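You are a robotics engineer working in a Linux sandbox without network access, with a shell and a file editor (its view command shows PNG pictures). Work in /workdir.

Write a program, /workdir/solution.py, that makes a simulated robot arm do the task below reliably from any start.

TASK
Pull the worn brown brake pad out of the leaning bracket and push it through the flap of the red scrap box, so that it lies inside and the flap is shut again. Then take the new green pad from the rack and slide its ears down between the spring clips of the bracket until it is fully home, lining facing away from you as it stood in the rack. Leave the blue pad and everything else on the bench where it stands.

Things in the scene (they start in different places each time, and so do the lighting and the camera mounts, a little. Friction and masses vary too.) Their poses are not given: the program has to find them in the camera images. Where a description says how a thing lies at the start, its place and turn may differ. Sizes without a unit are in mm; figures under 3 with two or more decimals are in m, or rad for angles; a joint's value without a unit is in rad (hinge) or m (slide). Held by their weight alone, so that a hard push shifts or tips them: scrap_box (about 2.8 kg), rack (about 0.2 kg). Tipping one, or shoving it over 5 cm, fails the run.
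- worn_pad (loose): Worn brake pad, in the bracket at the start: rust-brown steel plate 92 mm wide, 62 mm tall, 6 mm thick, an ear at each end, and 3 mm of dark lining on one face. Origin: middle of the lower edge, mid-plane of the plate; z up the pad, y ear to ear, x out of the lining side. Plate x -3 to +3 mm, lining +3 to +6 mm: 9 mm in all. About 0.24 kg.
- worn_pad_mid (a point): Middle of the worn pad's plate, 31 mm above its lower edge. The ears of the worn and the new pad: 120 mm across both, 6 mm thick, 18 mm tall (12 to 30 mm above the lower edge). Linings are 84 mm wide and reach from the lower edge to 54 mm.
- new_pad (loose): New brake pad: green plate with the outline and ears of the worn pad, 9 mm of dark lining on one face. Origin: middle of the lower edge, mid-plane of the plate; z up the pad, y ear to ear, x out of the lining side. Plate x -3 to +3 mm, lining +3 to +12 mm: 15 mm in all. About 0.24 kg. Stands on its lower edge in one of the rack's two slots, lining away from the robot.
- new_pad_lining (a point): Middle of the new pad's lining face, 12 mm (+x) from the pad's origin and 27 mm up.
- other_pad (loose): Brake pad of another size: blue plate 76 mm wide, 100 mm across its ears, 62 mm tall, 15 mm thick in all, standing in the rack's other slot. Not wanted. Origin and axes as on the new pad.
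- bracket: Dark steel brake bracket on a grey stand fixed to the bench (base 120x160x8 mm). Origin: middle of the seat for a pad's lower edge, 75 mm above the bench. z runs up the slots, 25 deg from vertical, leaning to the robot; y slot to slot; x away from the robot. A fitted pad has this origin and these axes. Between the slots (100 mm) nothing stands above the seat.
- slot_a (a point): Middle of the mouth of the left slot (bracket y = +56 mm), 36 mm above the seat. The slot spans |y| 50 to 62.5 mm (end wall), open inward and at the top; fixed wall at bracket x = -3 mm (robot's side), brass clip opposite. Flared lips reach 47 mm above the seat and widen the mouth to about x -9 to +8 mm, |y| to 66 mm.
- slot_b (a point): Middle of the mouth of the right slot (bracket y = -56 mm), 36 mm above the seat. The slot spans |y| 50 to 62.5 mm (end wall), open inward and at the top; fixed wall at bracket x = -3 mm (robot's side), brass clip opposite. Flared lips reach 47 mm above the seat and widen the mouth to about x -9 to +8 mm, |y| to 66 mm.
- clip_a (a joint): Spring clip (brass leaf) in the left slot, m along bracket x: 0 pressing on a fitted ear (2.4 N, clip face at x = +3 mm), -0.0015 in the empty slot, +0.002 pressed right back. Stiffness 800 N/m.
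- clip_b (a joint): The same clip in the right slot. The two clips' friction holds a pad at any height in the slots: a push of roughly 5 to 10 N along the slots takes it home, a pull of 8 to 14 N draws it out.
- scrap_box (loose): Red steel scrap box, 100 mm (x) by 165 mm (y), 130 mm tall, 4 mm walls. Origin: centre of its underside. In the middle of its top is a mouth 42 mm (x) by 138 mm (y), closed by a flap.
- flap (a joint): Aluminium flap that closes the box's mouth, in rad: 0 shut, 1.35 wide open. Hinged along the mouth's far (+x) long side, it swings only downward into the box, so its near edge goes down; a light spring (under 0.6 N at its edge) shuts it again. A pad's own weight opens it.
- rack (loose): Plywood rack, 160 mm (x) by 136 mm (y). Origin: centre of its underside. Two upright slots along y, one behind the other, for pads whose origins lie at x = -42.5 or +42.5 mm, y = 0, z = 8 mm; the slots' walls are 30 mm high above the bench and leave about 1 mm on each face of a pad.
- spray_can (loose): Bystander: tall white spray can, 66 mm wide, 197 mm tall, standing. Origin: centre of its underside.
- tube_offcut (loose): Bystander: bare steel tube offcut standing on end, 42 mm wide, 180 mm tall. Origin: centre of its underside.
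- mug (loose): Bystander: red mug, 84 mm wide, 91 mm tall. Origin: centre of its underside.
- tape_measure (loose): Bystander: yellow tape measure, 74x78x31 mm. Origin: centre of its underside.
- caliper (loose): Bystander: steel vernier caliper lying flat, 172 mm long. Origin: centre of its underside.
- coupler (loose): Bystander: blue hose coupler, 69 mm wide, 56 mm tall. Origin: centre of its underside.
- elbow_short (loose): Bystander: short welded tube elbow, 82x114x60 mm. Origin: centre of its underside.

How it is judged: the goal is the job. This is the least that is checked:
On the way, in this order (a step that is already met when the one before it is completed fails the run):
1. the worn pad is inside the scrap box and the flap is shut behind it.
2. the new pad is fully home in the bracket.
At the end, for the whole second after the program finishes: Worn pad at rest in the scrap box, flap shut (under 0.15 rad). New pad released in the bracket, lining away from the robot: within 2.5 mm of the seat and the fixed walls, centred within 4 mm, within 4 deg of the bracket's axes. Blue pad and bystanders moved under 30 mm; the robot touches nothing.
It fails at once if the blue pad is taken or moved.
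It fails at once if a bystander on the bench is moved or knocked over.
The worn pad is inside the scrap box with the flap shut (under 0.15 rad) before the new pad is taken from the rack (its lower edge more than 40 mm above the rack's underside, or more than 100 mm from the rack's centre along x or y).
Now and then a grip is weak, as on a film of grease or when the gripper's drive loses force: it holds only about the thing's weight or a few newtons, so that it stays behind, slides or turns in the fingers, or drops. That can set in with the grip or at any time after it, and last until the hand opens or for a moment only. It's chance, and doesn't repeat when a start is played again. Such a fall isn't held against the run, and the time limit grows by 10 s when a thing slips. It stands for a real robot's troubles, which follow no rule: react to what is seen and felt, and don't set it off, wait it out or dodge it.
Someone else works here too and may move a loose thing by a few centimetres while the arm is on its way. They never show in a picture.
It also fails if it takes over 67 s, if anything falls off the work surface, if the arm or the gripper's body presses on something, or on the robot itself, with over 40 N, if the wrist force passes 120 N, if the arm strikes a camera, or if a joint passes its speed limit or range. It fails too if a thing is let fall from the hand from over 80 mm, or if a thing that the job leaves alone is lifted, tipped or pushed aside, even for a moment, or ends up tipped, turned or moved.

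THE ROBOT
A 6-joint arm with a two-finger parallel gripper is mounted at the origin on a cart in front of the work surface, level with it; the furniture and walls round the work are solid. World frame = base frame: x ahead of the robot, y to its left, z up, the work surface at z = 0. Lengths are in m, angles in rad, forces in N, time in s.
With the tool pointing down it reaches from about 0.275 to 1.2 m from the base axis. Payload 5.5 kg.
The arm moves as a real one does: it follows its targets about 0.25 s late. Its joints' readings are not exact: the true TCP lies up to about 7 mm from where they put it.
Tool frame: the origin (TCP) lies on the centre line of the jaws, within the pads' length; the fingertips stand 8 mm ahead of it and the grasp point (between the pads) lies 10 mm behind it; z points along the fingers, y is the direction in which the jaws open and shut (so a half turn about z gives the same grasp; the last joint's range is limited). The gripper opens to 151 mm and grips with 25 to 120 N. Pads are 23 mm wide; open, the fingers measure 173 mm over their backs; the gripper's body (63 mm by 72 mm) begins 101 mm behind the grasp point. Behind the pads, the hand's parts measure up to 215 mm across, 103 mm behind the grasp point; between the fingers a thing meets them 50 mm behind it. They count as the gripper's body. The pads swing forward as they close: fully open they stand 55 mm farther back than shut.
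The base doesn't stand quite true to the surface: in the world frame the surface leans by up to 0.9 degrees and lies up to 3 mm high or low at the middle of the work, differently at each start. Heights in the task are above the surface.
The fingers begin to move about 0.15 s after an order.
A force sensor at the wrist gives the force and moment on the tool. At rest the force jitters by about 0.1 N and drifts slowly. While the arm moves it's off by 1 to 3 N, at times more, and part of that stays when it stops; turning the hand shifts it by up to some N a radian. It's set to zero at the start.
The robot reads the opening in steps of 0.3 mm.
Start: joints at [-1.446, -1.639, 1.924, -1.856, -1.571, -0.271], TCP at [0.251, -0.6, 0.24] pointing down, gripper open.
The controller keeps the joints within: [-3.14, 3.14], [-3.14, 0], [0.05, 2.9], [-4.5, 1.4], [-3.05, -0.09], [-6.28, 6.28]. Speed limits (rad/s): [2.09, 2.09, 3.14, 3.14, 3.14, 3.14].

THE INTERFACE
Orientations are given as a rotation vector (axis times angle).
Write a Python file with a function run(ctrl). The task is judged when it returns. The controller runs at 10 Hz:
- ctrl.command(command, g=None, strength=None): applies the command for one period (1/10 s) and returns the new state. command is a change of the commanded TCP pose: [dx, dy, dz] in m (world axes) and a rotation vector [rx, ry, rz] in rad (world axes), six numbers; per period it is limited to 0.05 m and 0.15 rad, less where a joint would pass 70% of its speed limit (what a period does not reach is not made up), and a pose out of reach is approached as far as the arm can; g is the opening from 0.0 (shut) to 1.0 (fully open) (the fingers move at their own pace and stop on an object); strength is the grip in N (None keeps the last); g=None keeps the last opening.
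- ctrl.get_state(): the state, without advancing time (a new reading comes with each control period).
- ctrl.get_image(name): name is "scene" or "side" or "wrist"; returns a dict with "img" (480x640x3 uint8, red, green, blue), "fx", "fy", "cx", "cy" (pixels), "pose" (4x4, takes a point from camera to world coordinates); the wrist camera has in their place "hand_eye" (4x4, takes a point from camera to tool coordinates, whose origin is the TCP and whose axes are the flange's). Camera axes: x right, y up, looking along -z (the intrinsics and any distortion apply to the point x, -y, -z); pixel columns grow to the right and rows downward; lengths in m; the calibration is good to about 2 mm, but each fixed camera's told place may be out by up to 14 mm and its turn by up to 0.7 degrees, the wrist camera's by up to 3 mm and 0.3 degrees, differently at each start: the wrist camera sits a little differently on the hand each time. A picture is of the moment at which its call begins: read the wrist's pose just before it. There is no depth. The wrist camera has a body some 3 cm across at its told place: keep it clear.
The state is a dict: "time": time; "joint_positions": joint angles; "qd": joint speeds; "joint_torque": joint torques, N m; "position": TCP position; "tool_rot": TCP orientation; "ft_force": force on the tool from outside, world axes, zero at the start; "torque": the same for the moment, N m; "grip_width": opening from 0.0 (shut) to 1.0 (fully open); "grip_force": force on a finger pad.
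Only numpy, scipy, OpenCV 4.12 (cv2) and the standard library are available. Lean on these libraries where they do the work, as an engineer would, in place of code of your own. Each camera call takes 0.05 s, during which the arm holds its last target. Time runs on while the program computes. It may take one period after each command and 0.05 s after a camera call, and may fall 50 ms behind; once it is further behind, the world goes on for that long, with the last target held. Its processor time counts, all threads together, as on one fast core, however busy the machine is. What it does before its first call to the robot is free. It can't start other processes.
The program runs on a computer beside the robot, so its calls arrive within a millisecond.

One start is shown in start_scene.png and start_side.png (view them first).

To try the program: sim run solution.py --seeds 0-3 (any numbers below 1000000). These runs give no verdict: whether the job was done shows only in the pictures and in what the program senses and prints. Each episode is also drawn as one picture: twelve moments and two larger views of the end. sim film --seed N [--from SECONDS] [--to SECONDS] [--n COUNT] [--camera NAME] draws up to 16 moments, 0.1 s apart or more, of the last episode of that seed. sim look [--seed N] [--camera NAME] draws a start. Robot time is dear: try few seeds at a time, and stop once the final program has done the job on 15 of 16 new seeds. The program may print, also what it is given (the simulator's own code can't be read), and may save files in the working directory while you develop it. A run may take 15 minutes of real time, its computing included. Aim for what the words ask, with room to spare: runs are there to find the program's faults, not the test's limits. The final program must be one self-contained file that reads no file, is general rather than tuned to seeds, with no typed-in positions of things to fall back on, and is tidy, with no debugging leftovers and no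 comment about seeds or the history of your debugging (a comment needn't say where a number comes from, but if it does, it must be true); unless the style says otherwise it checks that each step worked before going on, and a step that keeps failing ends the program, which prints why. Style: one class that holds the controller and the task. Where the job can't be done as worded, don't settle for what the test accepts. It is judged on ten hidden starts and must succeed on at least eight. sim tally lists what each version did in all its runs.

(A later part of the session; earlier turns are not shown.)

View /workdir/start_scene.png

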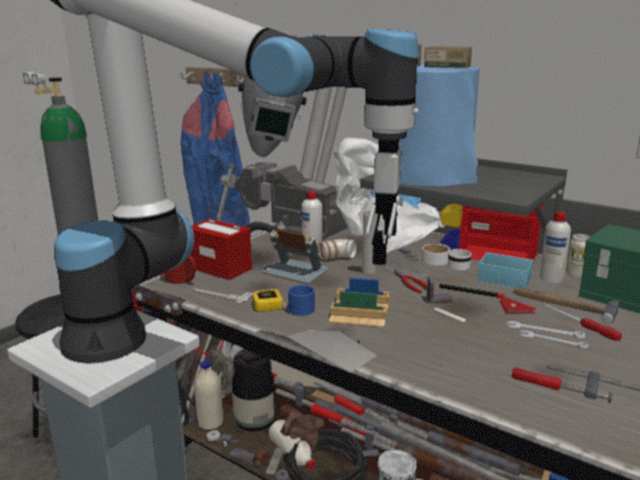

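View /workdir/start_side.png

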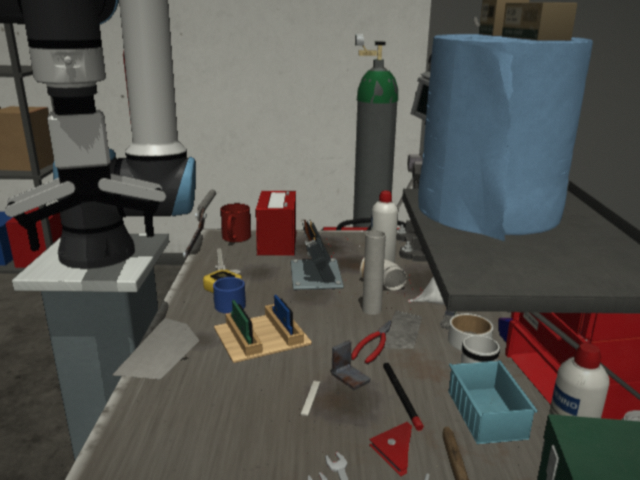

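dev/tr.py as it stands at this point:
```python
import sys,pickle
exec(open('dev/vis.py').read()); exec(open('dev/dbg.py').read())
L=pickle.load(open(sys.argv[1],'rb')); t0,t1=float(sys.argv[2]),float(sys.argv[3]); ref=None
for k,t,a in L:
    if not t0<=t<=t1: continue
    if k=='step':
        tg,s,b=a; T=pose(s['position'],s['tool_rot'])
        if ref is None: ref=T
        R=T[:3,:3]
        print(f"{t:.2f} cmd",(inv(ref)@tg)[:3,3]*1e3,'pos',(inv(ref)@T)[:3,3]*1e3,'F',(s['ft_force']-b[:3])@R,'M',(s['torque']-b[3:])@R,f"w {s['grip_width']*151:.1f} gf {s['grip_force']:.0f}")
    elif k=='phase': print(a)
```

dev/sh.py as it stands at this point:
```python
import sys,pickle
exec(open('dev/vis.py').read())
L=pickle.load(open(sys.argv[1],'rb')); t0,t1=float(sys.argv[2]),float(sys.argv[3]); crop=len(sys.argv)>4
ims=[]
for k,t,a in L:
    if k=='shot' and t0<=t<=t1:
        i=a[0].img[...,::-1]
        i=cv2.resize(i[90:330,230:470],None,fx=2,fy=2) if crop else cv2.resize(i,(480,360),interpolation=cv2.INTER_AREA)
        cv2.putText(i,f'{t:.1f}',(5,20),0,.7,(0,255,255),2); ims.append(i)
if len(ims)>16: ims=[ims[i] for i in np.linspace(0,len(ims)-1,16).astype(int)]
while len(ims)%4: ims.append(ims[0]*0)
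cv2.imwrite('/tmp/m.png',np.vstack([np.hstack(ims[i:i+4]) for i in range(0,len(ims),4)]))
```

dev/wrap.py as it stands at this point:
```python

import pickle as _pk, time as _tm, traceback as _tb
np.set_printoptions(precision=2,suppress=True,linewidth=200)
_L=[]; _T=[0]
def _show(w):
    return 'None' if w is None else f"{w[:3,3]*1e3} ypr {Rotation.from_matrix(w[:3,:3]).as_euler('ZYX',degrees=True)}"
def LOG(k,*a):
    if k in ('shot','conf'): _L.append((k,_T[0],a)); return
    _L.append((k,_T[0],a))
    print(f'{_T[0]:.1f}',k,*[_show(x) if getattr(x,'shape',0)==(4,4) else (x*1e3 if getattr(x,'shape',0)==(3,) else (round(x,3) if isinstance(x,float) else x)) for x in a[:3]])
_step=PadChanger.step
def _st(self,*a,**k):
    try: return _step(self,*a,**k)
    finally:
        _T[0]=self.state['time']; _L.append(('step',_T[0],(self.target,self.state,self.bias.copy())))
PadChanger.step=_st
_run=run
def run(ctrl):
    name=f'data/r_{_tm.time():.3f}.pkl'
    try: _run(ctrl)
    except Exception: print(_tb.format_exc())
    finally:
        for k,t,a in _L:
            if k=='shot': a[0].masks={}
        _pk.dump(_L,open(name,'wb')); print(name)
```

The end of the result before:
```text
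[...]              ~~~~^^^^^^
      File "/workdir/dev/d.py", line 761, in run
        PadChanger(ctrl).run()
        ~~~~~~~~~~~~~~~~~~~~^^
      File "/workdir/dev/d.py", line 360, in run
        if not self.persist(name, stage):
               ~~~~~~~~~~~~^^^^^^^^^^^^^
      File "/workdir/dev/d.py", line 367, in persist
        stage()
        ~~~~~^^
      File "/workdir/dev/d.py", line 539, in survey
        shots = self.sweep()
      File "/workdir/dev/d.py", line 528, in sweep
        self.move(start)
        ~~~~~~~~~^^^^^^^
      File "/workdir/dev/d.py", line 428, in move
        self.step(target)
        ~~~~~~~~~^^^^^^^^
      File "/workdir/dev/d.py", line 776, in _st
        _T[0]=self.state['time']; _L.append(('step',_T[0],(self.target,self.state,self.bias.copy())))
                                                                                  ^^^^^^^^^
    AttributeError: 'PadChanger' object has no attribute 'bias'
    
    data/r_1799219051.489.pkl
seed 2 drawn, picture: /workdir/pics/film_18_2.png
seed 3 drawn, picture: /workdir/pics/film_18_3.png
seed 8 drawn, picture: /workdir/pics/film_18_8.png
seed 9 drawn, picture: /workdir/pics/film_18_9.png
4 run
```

```bash
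cd /workdir; sed -i 's/self.bias.copy()/np.r_[self.force_zero,0,0,0]/' dev/wrap.py; cat dev/src.py dev/wrap.py > dev/d.py; sim run dev/d.py --seeds 2,3,8,9
```

```text
seed 2: ran (35.38 s, 0.38 s of it while the program computed)
  peaks (forces smoothed over 0.04 s; joint_speed as a share of its limit): {'wrist_N': 47.35, 'joint_speed': 0.39}; upsets: ['scrap_box was moved 19 mm at 11.0 s']
  printed:
    3.3 cal [ 3.29 -0.92  0.  ] 0.84
    3.3 survey worn pad [641.27  64.92  75.37] ypr [-14.24 -25.01  -0.  ] 1.0
    3.3 survey scrap box [ 588.27 -124.55    4.18] ypr [-15.51  -0.05   0.06] 1.0
    3.3 survey new pad [ 608.52 -355.18    7.68] ypr [-8.58 -0.03 -0.02] 1.0
    4.7 fit brown [642.04  58.88  79.59] ypr [-14.2  -25.02   0.09] 0.99
    6.1 fit brown [642.25  58.46  82.63] ypr [-14.2  -24.92   0.13] 0.994
    10.1 hold [-1.95  3.13]
    10.1 fit red [ 589.34 -129.3     3.16] ypr [-15.5   -0.09   0.09] 0.956
    11.3 fit red [ 589.5  -129.2     3.11] ypr [-15.51  -0.15   0.15] 0.417
    11.3 s, trying to scrap the worn pad: the scrap box is not where it was
    12.8 hold [-1.95  3.13]
    12.8 fit red [ 606.12 -138.17    3.23] ypr [-15.55  -0.1    0.16] 0.956
    14.0 fit red [ 606.59 -137.6     3.04] ypr [-15.5   -0.15   0.47] 0.981
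    18.5 fit red [ 606.49 -137.42    3.09] ypr [-15.55  -0.2    0.48] 1.0
    19.9 fit green [ 610.08 -358.73    8.02] ypr [-8.59 -0.03 -0.02] 0.97
    21.7 fit green [ 610.81 -358.51    6.32] ypr [-8.37 -0.19 -0.02] 0.882
    26.9 hold [-1.34 -1.77]
    31.2 seat False -0.005
    33.9 fit green [-0.28 -0.02  0.05] ypr [ 0.34 -0.04 -0.02] 0.961
    Done: the worn pad is in the scrap box and the new pad is home.
    data/r_1799219069.373.pkl
seed 3: ran (34.28 s, 0.38 s of it while the program computed)
  peaks (forces smoothed over 0.04 s; joint_speed as a share of its limit): {'wrist_N': 44.48, 'joint_speed': 0.45}; upsets: ['scrap_box was moved 25 mm at 10.9 s']
  printed:
    3.3 cal [ 0.82 -0.24  0.  ] 0.891
    3.3 survey worn pad [466.59 -78.27  72.49] ypr [  2.88 -25.04   0.  ] 1.0
    3.3 survey scrap box [ 448.19 -367.51   -1.73] ypr [-11.87  -0.7    0.24] 1.0
    3.3 survey new pad [550.28 107.29   7.34] ypr [-3.25 -0.04 -0.01] 1.0
    5.1 fit brown [467.37 -80.75  73.98] ypr [  2.68 -25.06   0.11] 1.0
    6.8 fit brown [467.38 -80.52  72.99] ypr [  2.89 -25.26   0.02] 0.906
    11.6 hold [-0.82  0.8 ]
    11.6 fit red [ 435.61 -347.9    -1.33] ypr [-11.84  -0.76   0.25] 0.956
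    12.6 fit red [ 435.79 -348.26   -1.36] ypr [-11.88  -0.89   0.1 ] 0.975
    17.0 fit red [ 435.83 -348.22   -1.31] ypr [-11.86  -0.93   0.12] 1.0
    19.0 fit green [551.05 104.19   9.08] ypr [-3.68 -0.12  0.01] 0.969
    20.8 fit green [551.2  104.3    9.58] ypr [-3.49 -0.31 -0.01] 0.991
    26.2 hold [-0.35  0.8 ]
    29.6 seat False 0.002
    32.8 fit green [ 0.36 -0.51 -0.07] ypr [ 0.04 -0.59 -0.53] 0.99
    Done: the worn pad is in the scrap box and the new pad is home.
    data/r_1799219069.345.pkl
seed 8: ran (35.64 s, 0.39 s of it while the program computed)
  peaks (forces smoothed over 0.04 s; joint_speed as a share of its limit): {'wrist_N': 39.54, 'joint_speed': 0.32}; upsets: ['scrap_box was moved 16 mm at 12.4 s']
  printed:
    3.3 cal [1.86 0.46 0.  ] 0.897
    3.3 survey worn pad [574.81 -37.57  73.91] ypr [ 10.02 -24.98  -0.07] 1.0
    3.3 survey scrap box [ 468.69 -432.92    3.35] ypr [-4.57 -0.   -0.1 ] 1.0
    3.3 survey new pad [ 629.76 -231.48    8.  ] ypr [ 4.28 -0.03  0.  ] 1.0
    4.9 fit brown [574.5  -43.28  77.17] ypr [  9.57 -24.93  -0.05] 1.0
    6.4 fit brown [574.52 -43.42  78.7 ] ypr [  9.91 -24.7   -0.16] 0.968
    10.8 hold [-0.19  2.2 ]
    10.8 fit red [ 468.9  -436.04    4.96] ypr [-4.71 -0.   -0.1 ] 0.956
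    12.0 fit red [ 468.75 -436.28    5.05] ypr [-4.64  0.13 -0.27] 0.981
    12.7 s, trying to scrap the worn pad: the scrap box has moved
    14.3 hold [-0.19  2.2 ]
    14.3 fit red [ 477.71 -423.23    5.07] ypr [-4.66  0.15 -0.28] 0.956
    15.2 fit red [ 477.74 -423.27    4.92] ypr [-4.62  0.2  -0.33] 0.981
    19.6 fit red [ 477.66 -423.28    5.02] ypr [-4.65  0.17 -0.33] 1.0
    20.9 fit green [ 629.97 -235.99    9.58] ypr [ 4.05  0.01 -0.06] 0.938
    22.6 fit green [ 630.01 -235.83    9.52] ypr [ 4.14  0.04 -0.1 ] 0.961
    27.5 hold [-0.66 -0.75]
    31.3 seat False -0.002
    34.2 fit green [-0.88  0.05  0.4 ] ypr [ 0.13  0.87 -0.12] 1.0
    Done: the worn pad is in the scrap box and the new pad is home.
    data/r_1799219069.391.pkl
seed 9: ran (22.82 s, 0.33 s of it while the program computed)
  peaks (forces smoothed over 0.04 s; joint_speed as a share of its limit): {'wrist_N': 10.85, 'joint_speed': 0.47}; upsets: ['scrap_box was moved 22 mm at 19.1 s']
  printed:
    3.3 cal [ 0.58 -1.54  0.  ] 0.567
    3.3 survey worn pad [ 477.08 -376.89   77.02] ypr [  9.32 -24.97  -0.04] 0.978
    3.3 survey scrap box [ 583.08 -156.58    2.94] ypr [14.23  0.    0.02] 1.0
    3.3 survey new pad [564.44  81.14   6.85] ypr [-5.1   0.07 -0.02] 1.0
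    5.7 fit brown [ 479.24 -379.86   79.53] ypr [  9.28 -24.89  -0.14] 0.928
    7.1 fit brown [ 479.14 -379.92   79.62] ypr [  9.49 -24.78  -0.28] 0.825
    9.4 s, trying to scrap the worn pad: the grip on the worn pad went weak
    11.5 fit brown [-0.54 -0.32  1.06] ypr [ 0.14  1.19 -0.13] 0.992
    12.9 fit brown [-0.47 -0.33  0.68] ypr [ 0.26  0.9  -0.22] 0.915
    17.4 hold [-4.19  1.48]
    17.4 slipped [ -0.52   4.48 -89.18]
    17.4 fit red [ 584.89 -158.75    3.31] ypr [14.2   0.01 -0.02] 0.941
    18.5 fit red [ 584.48 -159.66    3.24] ypr [14.23  0.29 -0.45] 0.974
    19.2 s, trying to scrap the worn pad: the scrap box has moved
    20.7 hold [-0.15  0.07]
    20.7 fit red [ 586.   -165.25    3.92] ypr [14.26  0.3  -0.45] 0.368
    20.7 s, trying to scrap the worn pad: the scrap box is not where it was
    21.0 hold [-0.15  0.07]
    21.0 fit red [ 585.98 -165.21    3.88] ypr [14.23  0.32 -0.45] 0.368
    21.0 s, trying to scrap the worn pad: the scrap box is not where it was
    21.2 hold [-0.15  0.07]
    21.2 fit red [ 585.97 -165.2     3.81] ypr [14.23  0.31 -0.45] 0.368
    21.2 s, trying to scrap the worn pad: the scrap box is not where it was
    21.5 hold [-0.15  0.07]
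    21.5 fit red [ 585.96 -165.16    3.84] ypr [14.24  0.31 -0.45] 0.368
    21.5 s, trying to scrap the worn pad: the scrap box is not where it was
    Giving up: could not scrap the worn pad in 6 tries.
    data/r_1799219069.425.pkl
seed 2 drawn, picture: /workdir/pics/film_22_2.png
seed 3 drawn, picture: /workdir/pics/film_22_3.png
seed 8 drawn, picture: /workdir/pics/film_22_8.png
seed 9 drawn, picture: /workdir/pics/film_22_9.png
4 run
```

```bash
cd /workdir; f=data/r_1799219069.425.pkl; python3 dev/tr.py $f 8.3 9.9;python3 dev/tr.py $f 14.2 16; python3 dev/sh.py $f 7 22 c;  python3 dev/tr.py data/r_1799219069.373.pkl 28 31.6
```

View /tmp/m.png

```text
8.32 cmd [-0.01 -0.02  0.56] pos [0. 0. 0.] F [-0.34  0.3  -0.31] M [-1.33 -0.01  0.  ] w 41.9 gf 0
8.42 cmd [-0.01 -0.02  0.56] pos [ 0.02 -0.01  0.28] F [-0.43  0.44  0.06] M [-1.32  0.   -0.  ] w 35.8 gf 0
8.52 cmd [-0.01 -0.02  0.56] pos [ 0.02 -0.02  0.43] F [-0.41  0.39 -0.26] M [-1.32 -0.01 -0.  ] w 19.6 gf 0
8.62 cmd [-0.01 -0.02  0.56] pos [ 0.41 -0.37  0.1 ] F [-0.66 -1.43 -4.71] M [-0.88 -0.38 -0.05] w 6.4 gf 35
8.72 cmd [-0.01 -0.02  0.56] pos [ 0.46 -0.34  0.1 ] F [-2.21 -0.54 -7.9 ] M [-0.87 -0.69 -0.06] w 6.4 gf 36
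8.82 cmd [-0.01 -0.02 -6.32] pos [ 0.35 -0.26 -0.02] F [ 1.23 -2.06  2.36] M [-0.25  0.68 -0.07] w 6.1 gf 35
8.92 cmd [ -0.01  -0.02 -13.19] pos [-0.05 -0.17 -1.88] F [-0.62 -2.81  1.22] M [-0.36 -0.02 -0.05] w 8.4 gf 8
9.02 cmd [-0.01 -0.02 -1.88] pos [ 0.09 -0.2  -5.59] F [-0.56 -1.35  0.08] M [-0.71 -0.03 -0.04] w 8.4 gf 8
9.12 cmd [-0.01 -0.02 -1.88] pos [ 0.25 -0.31 -5.85] F [-0.03 -1.26 -0.98] M [-0.66 -0.01 -0.03] w 8.4 gf 8
9.22 cmd [-0.01 -0.02 -1.88] pos [ 0.14 -0.12 -4.27] F [-0.36 -0.2  -0.67] M [-1.34 -0.03  0.01] w 14.8 gf 0
9.32 cmd [-0.01 -0.02 -1.88] pos [ 0.02 -0.01 -3.09] F [-0.49  0.14  0.18] M [-1.34 -0.02  0.01] w 30.7 gf 0
9.42 cmd [-0.01 -0.02 -1.88] pos [ 0.   -0.01 -2.48] F [-0.54  0.23  0.04] M [-1.33 -0.01 -0.  ] w 41.9 gf 0
9.52 cmd [-0.01 -0.02 -5.21] pos [ 0.   -0.   -2.28] F [-0.32  0.06  0.09] M [-1.33 -0.01  0.  ] w 41.9 gf 0
9.62 cmd [ -0.01  -0.02 -11.88] pos [-0.05  0.04 -3.27] F [-0.58  0.31 -0.09] M [-1.32 -0.02  0.01] w 41.9 gf 0
9.72 cmd [ -0.01  -0.02 -21.88] pos [-0.05  0.06 -6.44] F [-0.16  0.3   0.39] M [-1.33 -0.02  0.  ] w 41.9 gf 0
9.82 cmd [ -0.01  -0.02 -31.88] pos [ -0.03   0.05 -12.22] F [ 0.23 -0.13  0.13] M [-1.33 -0.02  0.  ] w 41.9 gf 0
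14.28 cmd [-0.03 -0.    0.29] pos [ 0. -0. -0.] F [-0.19  0.09  0.6 ] M [-1.28 -0.03  0.  ] w 35.8 gf 0
14.38 cmd [-0.03 -0.    0.29] pos [-0.    0.    0.15] F [-0.12 -0.05  0.8 ] M [-1.29 -0.02  0.01] w 19.6 gf 0
14.47 cmd [-0.03 -0.    0.29] pos [ 0.39 -0.28 -0.18] F [-0.45 -2.6  -5.08] M [-0.49 -0.56  0.08] w 6.4 gf 35
14.57 cmd [-0.03 -0.01  0.29] pos [ 0.44 -0.31 -0.19] F [-1.83 -0.61 -7.53] M [-0.86 -0.77  0.07] w 6.4 gf 36
14.68 cmd [-0.03 -0.01 -6.5 ] pos [ 0.35 -0.23 -0.33] F [ 2.07 -1.94  3.38] M [-0.35  0.73  0.08] w 6.1 gf 35
14.78 cmd [ -0.03  -0.01 -13.29] pos [-0.21 -0.15 -2.01] F [ 0.09 -3.08  5.72] M [0.08 0.07 0.07] w 6.1 gf 35
14.88 cmd [ -0.03  -0.04 -20.08] pos [-0.33 -0.11 -6.1 ] F [ 0.05 -2.92  4.24] M [-0.01 -0.01  0.07] w 6.1 gf 36
14.97 cmd [ -0.03  -0.07 -26.87] pos [ -0.28  -0.12 -11.59] F [-0.72 -3.21  5.44] M [-0.09 -0.04  0.08] w 6.1 gf 35
15.07 cmd [ -0.03  -0.11 -33.66] pos [ -0.22  -0.14 -17.76] F [-1.48 -1.75  5.62] M [-0.18 -0.02  0.07] w 6.1 gf 35
15.18 cmd [ -0.03  -0.11 -40.45] pos [ -0.12  -0.15 -24.31] F [ 0.14 -1.93  2.95] M [-0.83 -0.03  0.07] w 6.1 gf 35
15.28 cmd [ -0.03  -0.11 -47.24] pos [ -0.11   0.11 -30.93] F [-0.06  1.02  3.72] M [-1.75 -0.03  0.01] w 6.1 gf 36
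15.38 cmd [ -0.03  -0.11 -54.03] pos [ -0.09   0.08 -37.66] F [-0.21  1.55  3.45] M [-1.74 -0.03 -0.  ] w 6.1 gf 36
15.47 cmd [ -0.03  -0.11 -54.03] pos [ -0.03   0.06 -44.22] F [0.26 1.9  2.8 ] M [-1.73 -0.03  0.01] w 6.1 gf 36
15.57 cmd [  0.15  -7.59 -70.93] pos [ -0.09  -0.15 -49.37] F [-0.69  1.38  3.29] M [-1.85 -0.03  0.01] w 6.1 gf 36
15.68 cmd [   0.52  -22.56 -104.72] pos [ -0.23  -2.62 -57.58] F [-1.    1.78  4.71] M [-1.95 -0.07 -0.  ] w 6.1 gf 36
15.78 cmd [   0.7   -30.04 -121.62] pos [  0.42  -9.39 -74.05] F [-0.29  2.11  1.83] M [-1.79 -0.02 -0.  ] w 6.1 gf 36
15.88 cmd [  -9.38  -36.06 -119.18] pos [  0.98 -17.94 -93.15] F [2.63 1.13 1.54] M [-1.74  0.17  0.  ] w 6.1 gf 36
15.97 cmd [ -29.53  -48.1  -114.31] pos [  -2.34  -25.98 -105.89] F [1.04 1.5  1.61] M [-1.82  0.26  0.  ] w 6.1 gf 36
28.07 cmd [-0.03 -0.33  6.32] pos [0. 0. 0.] F [-0.   -0.06  0.14] M [-1.72 -0.02  0.  ] w 13.4 gf 35
28.17 cmd [-0.03 -0.33  9.25] pos [0.   0.03 2.7 ] F [-0.24  0.21  0.09] M [-1.71 -0.03 -0.01] w 13.4 gf 35
28.27 cmd [-0.04 -0.34 12.17] pos [-0.01  0.05  5.53] F [-0.18 -0.1  -0.08] M [-1.71 -0.02 -0.01] w 13.4 gf 35
28.37 cmd [-0.04 -0.34 15.09] pos [-0.01  0.    8.35] F [ 0.05 -0.53 -0.28] M [-1.72 -0.02 -0.01] w 13.4 gf 35
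28.47 cmd [-0.04 -0.34 18.02] pos [ 0.01  0.03 11.27] F [-0.08 -0.13  0.56] M [-1.71 -0.02 -0.01] w 13.4 gf 35
28.57 cmd [-0.04 -0.34 20.94] pos [-0.01  0.05 14.17] F [-0.01 -0.29  0.33] M [-1.71 -0.03 -0.01] w 13.4 gf 35
28.67 cmd [-0.04 -0.34 23.86] pos [-0.02  0.   17.07] F [ 0.09 -0.62  0.37] M [-1.73 -0.03 -0.01] w 13.4 gf 35
28.77 cmd [-0.04 -0.34 26.79] pos [-0.01 -0.06 19.93] F [-0.42  1.07 -4.02] M [-2.23 -0.06  0.12] w 13.4 gf 36
28.87 cmd [-0.04 -0.35 29.71] pos [-0.02 -0.02 22.86] F [-0.55  0.11 -1.8 ] M [-1.99 -0.04  0.2 ] w 13.4 gf 36
28.97 cmd [-0.04 -0.35 32.63] pos [-0.01 -0.04 25.77] F [-0.37  0.85 -1.45] M [-1.91 -0.03  0.2 ] w 13.4 gf 36
29.07 cmd [-0.04 -0.35 32.63] pos [-0.01 -0.05 28.6 ] F [ 0.34  0.06 -1.04] M [-1.82 -0.03  0.2 ] w 13.4 gf 36
29.17 cmd [-0.04 -0.35 32.63] pos [-0.02 -0.06 30.59] F [-0.01  0.28 -1.74] M [-1.77 -0.03  0.19] w 13.4 gf 36
29.27 cmd [-0.04 -0.35 33.23] pos [-0.   -0.07 31.7 ] F [ 0.38  0.26 -1.91] M [-1.8  -0.03  0.19] w 13.4 gf 36
29.37 cmd [-0.04 -0.35 33.83] pos [-0.   -0.06 32.46] F [ 0.2   0.32 -1.92] M [-1.83 -0.02  0.2 ] w 13.4 gf 36
29.47 cmd [-0.04 -0.35 34.43] pos [-0.01 -0.07 33.08] F [ 0.26  0.29 -1.96] M [-1.83 -0.03  0.19] w 13.4 gf 36
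29.57 cmd [-0.04 -0.35 35.03] pos [-0.02 -0.03 33.71] F [ 0.05  0.71 -2.1 ] M [-1.82 -0.03  0.19] w 13.4 gf 36
29.67 cmd [-0.04 -0.35 35.63] pos [-0.02 -0.07 34.3 ] F [ 0.2   0.79 -2.15] M [-1.84 -0.02  0.19] w 13.4 gf 36
29.77 cmd [-0.04 -0.35 36.23] pos [-0.   -0.08 34.9 ] F [ 0.08  0.95 -2.09] M [-1.83 -0.03  0.19] w 13.4 gf 36
29.87 cmd [-0.04 -0.35 36.83] pos [-0.03 -0.07 35.51] F [ 0.45  1.01 -1.96] M [-1.82 -0.02  0.19] w 13.4 gf 36
29.97 cmd [-0.04 -0.35 37.43] pos [ 0.   -0.07 36.1 ] F [ 0.52  0.91 -2.22] M [-1.82 -0.02  0.2 ] w 13.4 gf 36
30.07 cmd [-0.04 -0.35 38.03] pos [-0.01 -0.06 36.71] F [ 0.19  0.61 -1.8 ] M [-1.82 -0.02  0.19] w 13.4 gf 36
30.17 cmd [-0.04 -0.35 38.63] pos [ 0.   -0.08 37.31] F [-0.01  0.82 -2.17] M [-1.81 -0.02  0.18] w 13.4 gf 36
30.27 cmd [-0.04 -0.35 39.23] pos [-0.03 -0.07 37.9 ] F [ 0.04  0.74 -2.09] M [-1.81 -0.02  0.19] w 13.4 gf 36
30.37 cmd [-0.04 -0.35 39.83] pos [-0.04 -0.09 38.49] F [ 0.02  0.65 -2.01] M [-1.8  -0.02  0.19] w 13.4 gf 36
30.47 cmd [-0.04 -0.35 40.43] pos [ 0.   -0.07 39.11] F [ 0.22  0.66 -1.96] M [-1.79 -0.02  0.19] w 13.4 gf 36
30.57 cmd [-0.04 -0.35 41.03] pos [-0.01 -0.08 39.7 ] F [ 0.15  0.67 -1.56] M [-1.78 -0.02  0.19] w 13.4 gf 36
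30.67 cmd [-0.04 -0.35 41.63] pos [-0.02 -0.1  40.29] F [ 0.08  0.72 -2.07] M [-1.77 -0.02  0.19] w 13.4 gf 36
30.77 cmd [-0.04 -0.35 42.23] pos [-0.01 -0.08 40.91] F [ 0.03  0.41 -1.75] M [-1.76 -0.02  0.19] w 13.4 gf 36
30.87 cmd [-0.04 -0.35 42.83] pos [-0.   -0.12 41.48] F [ 0.03  0.57 -1.87] M [-1.76 -0.03  0.19] w 13.4 gf 36
30.97 cmd [-0.04 -0.35 43.43] pos [-0.01 -0.11 42.09] F [ 0.37  0.51 -2.06] M [-1.75 -0.03  0.19] w 13.4 gf 36
31.07 cmd [-0.04 -0.35 44.03] pos [-0.   -0.34 42.43] F [  2.49  10.03 -31.46] M [-5.68  0.87  0.08] w 13.4 gf 41
31.17 cmd [-0.04 -0.35 42.43] pos [-0.04 -0.65 42.52] F [  4.23  15.52 -48.64] M [-8.    1.44  0.02] w 13.4 gf 43
31.27 cmd [-0.04 -0.35 42.43] pos [-0.07 -0.62 42.44] F [  2.95  10.22 -32.15] M [-5.78  1.03  0.02] w 13.4 gf 41
31.37 cmd [-0.04 -0.35 42.43] pos [-0.09 -0.18 42.65] F [-0.14 -0.91 -1.89] M [-1.33 -0.04 -0.01] w 19.8 gf 0
31.47 cmd [-0.04 -0.35 42.43] pos [-0.05 -0.36 42.58] F [-0.14 -0.91 -1.8 ] M [-1.35 -0.01 -0.01] w 35.8 gf 0
31.57 cmd [-0.04 -0.35 42.43] pos [-0.02 -0.36 42.5 ] F [-0.14 -0.78 -1.77] M [-1.33 -0.01 -0.02] w 41.9 gf 0
```

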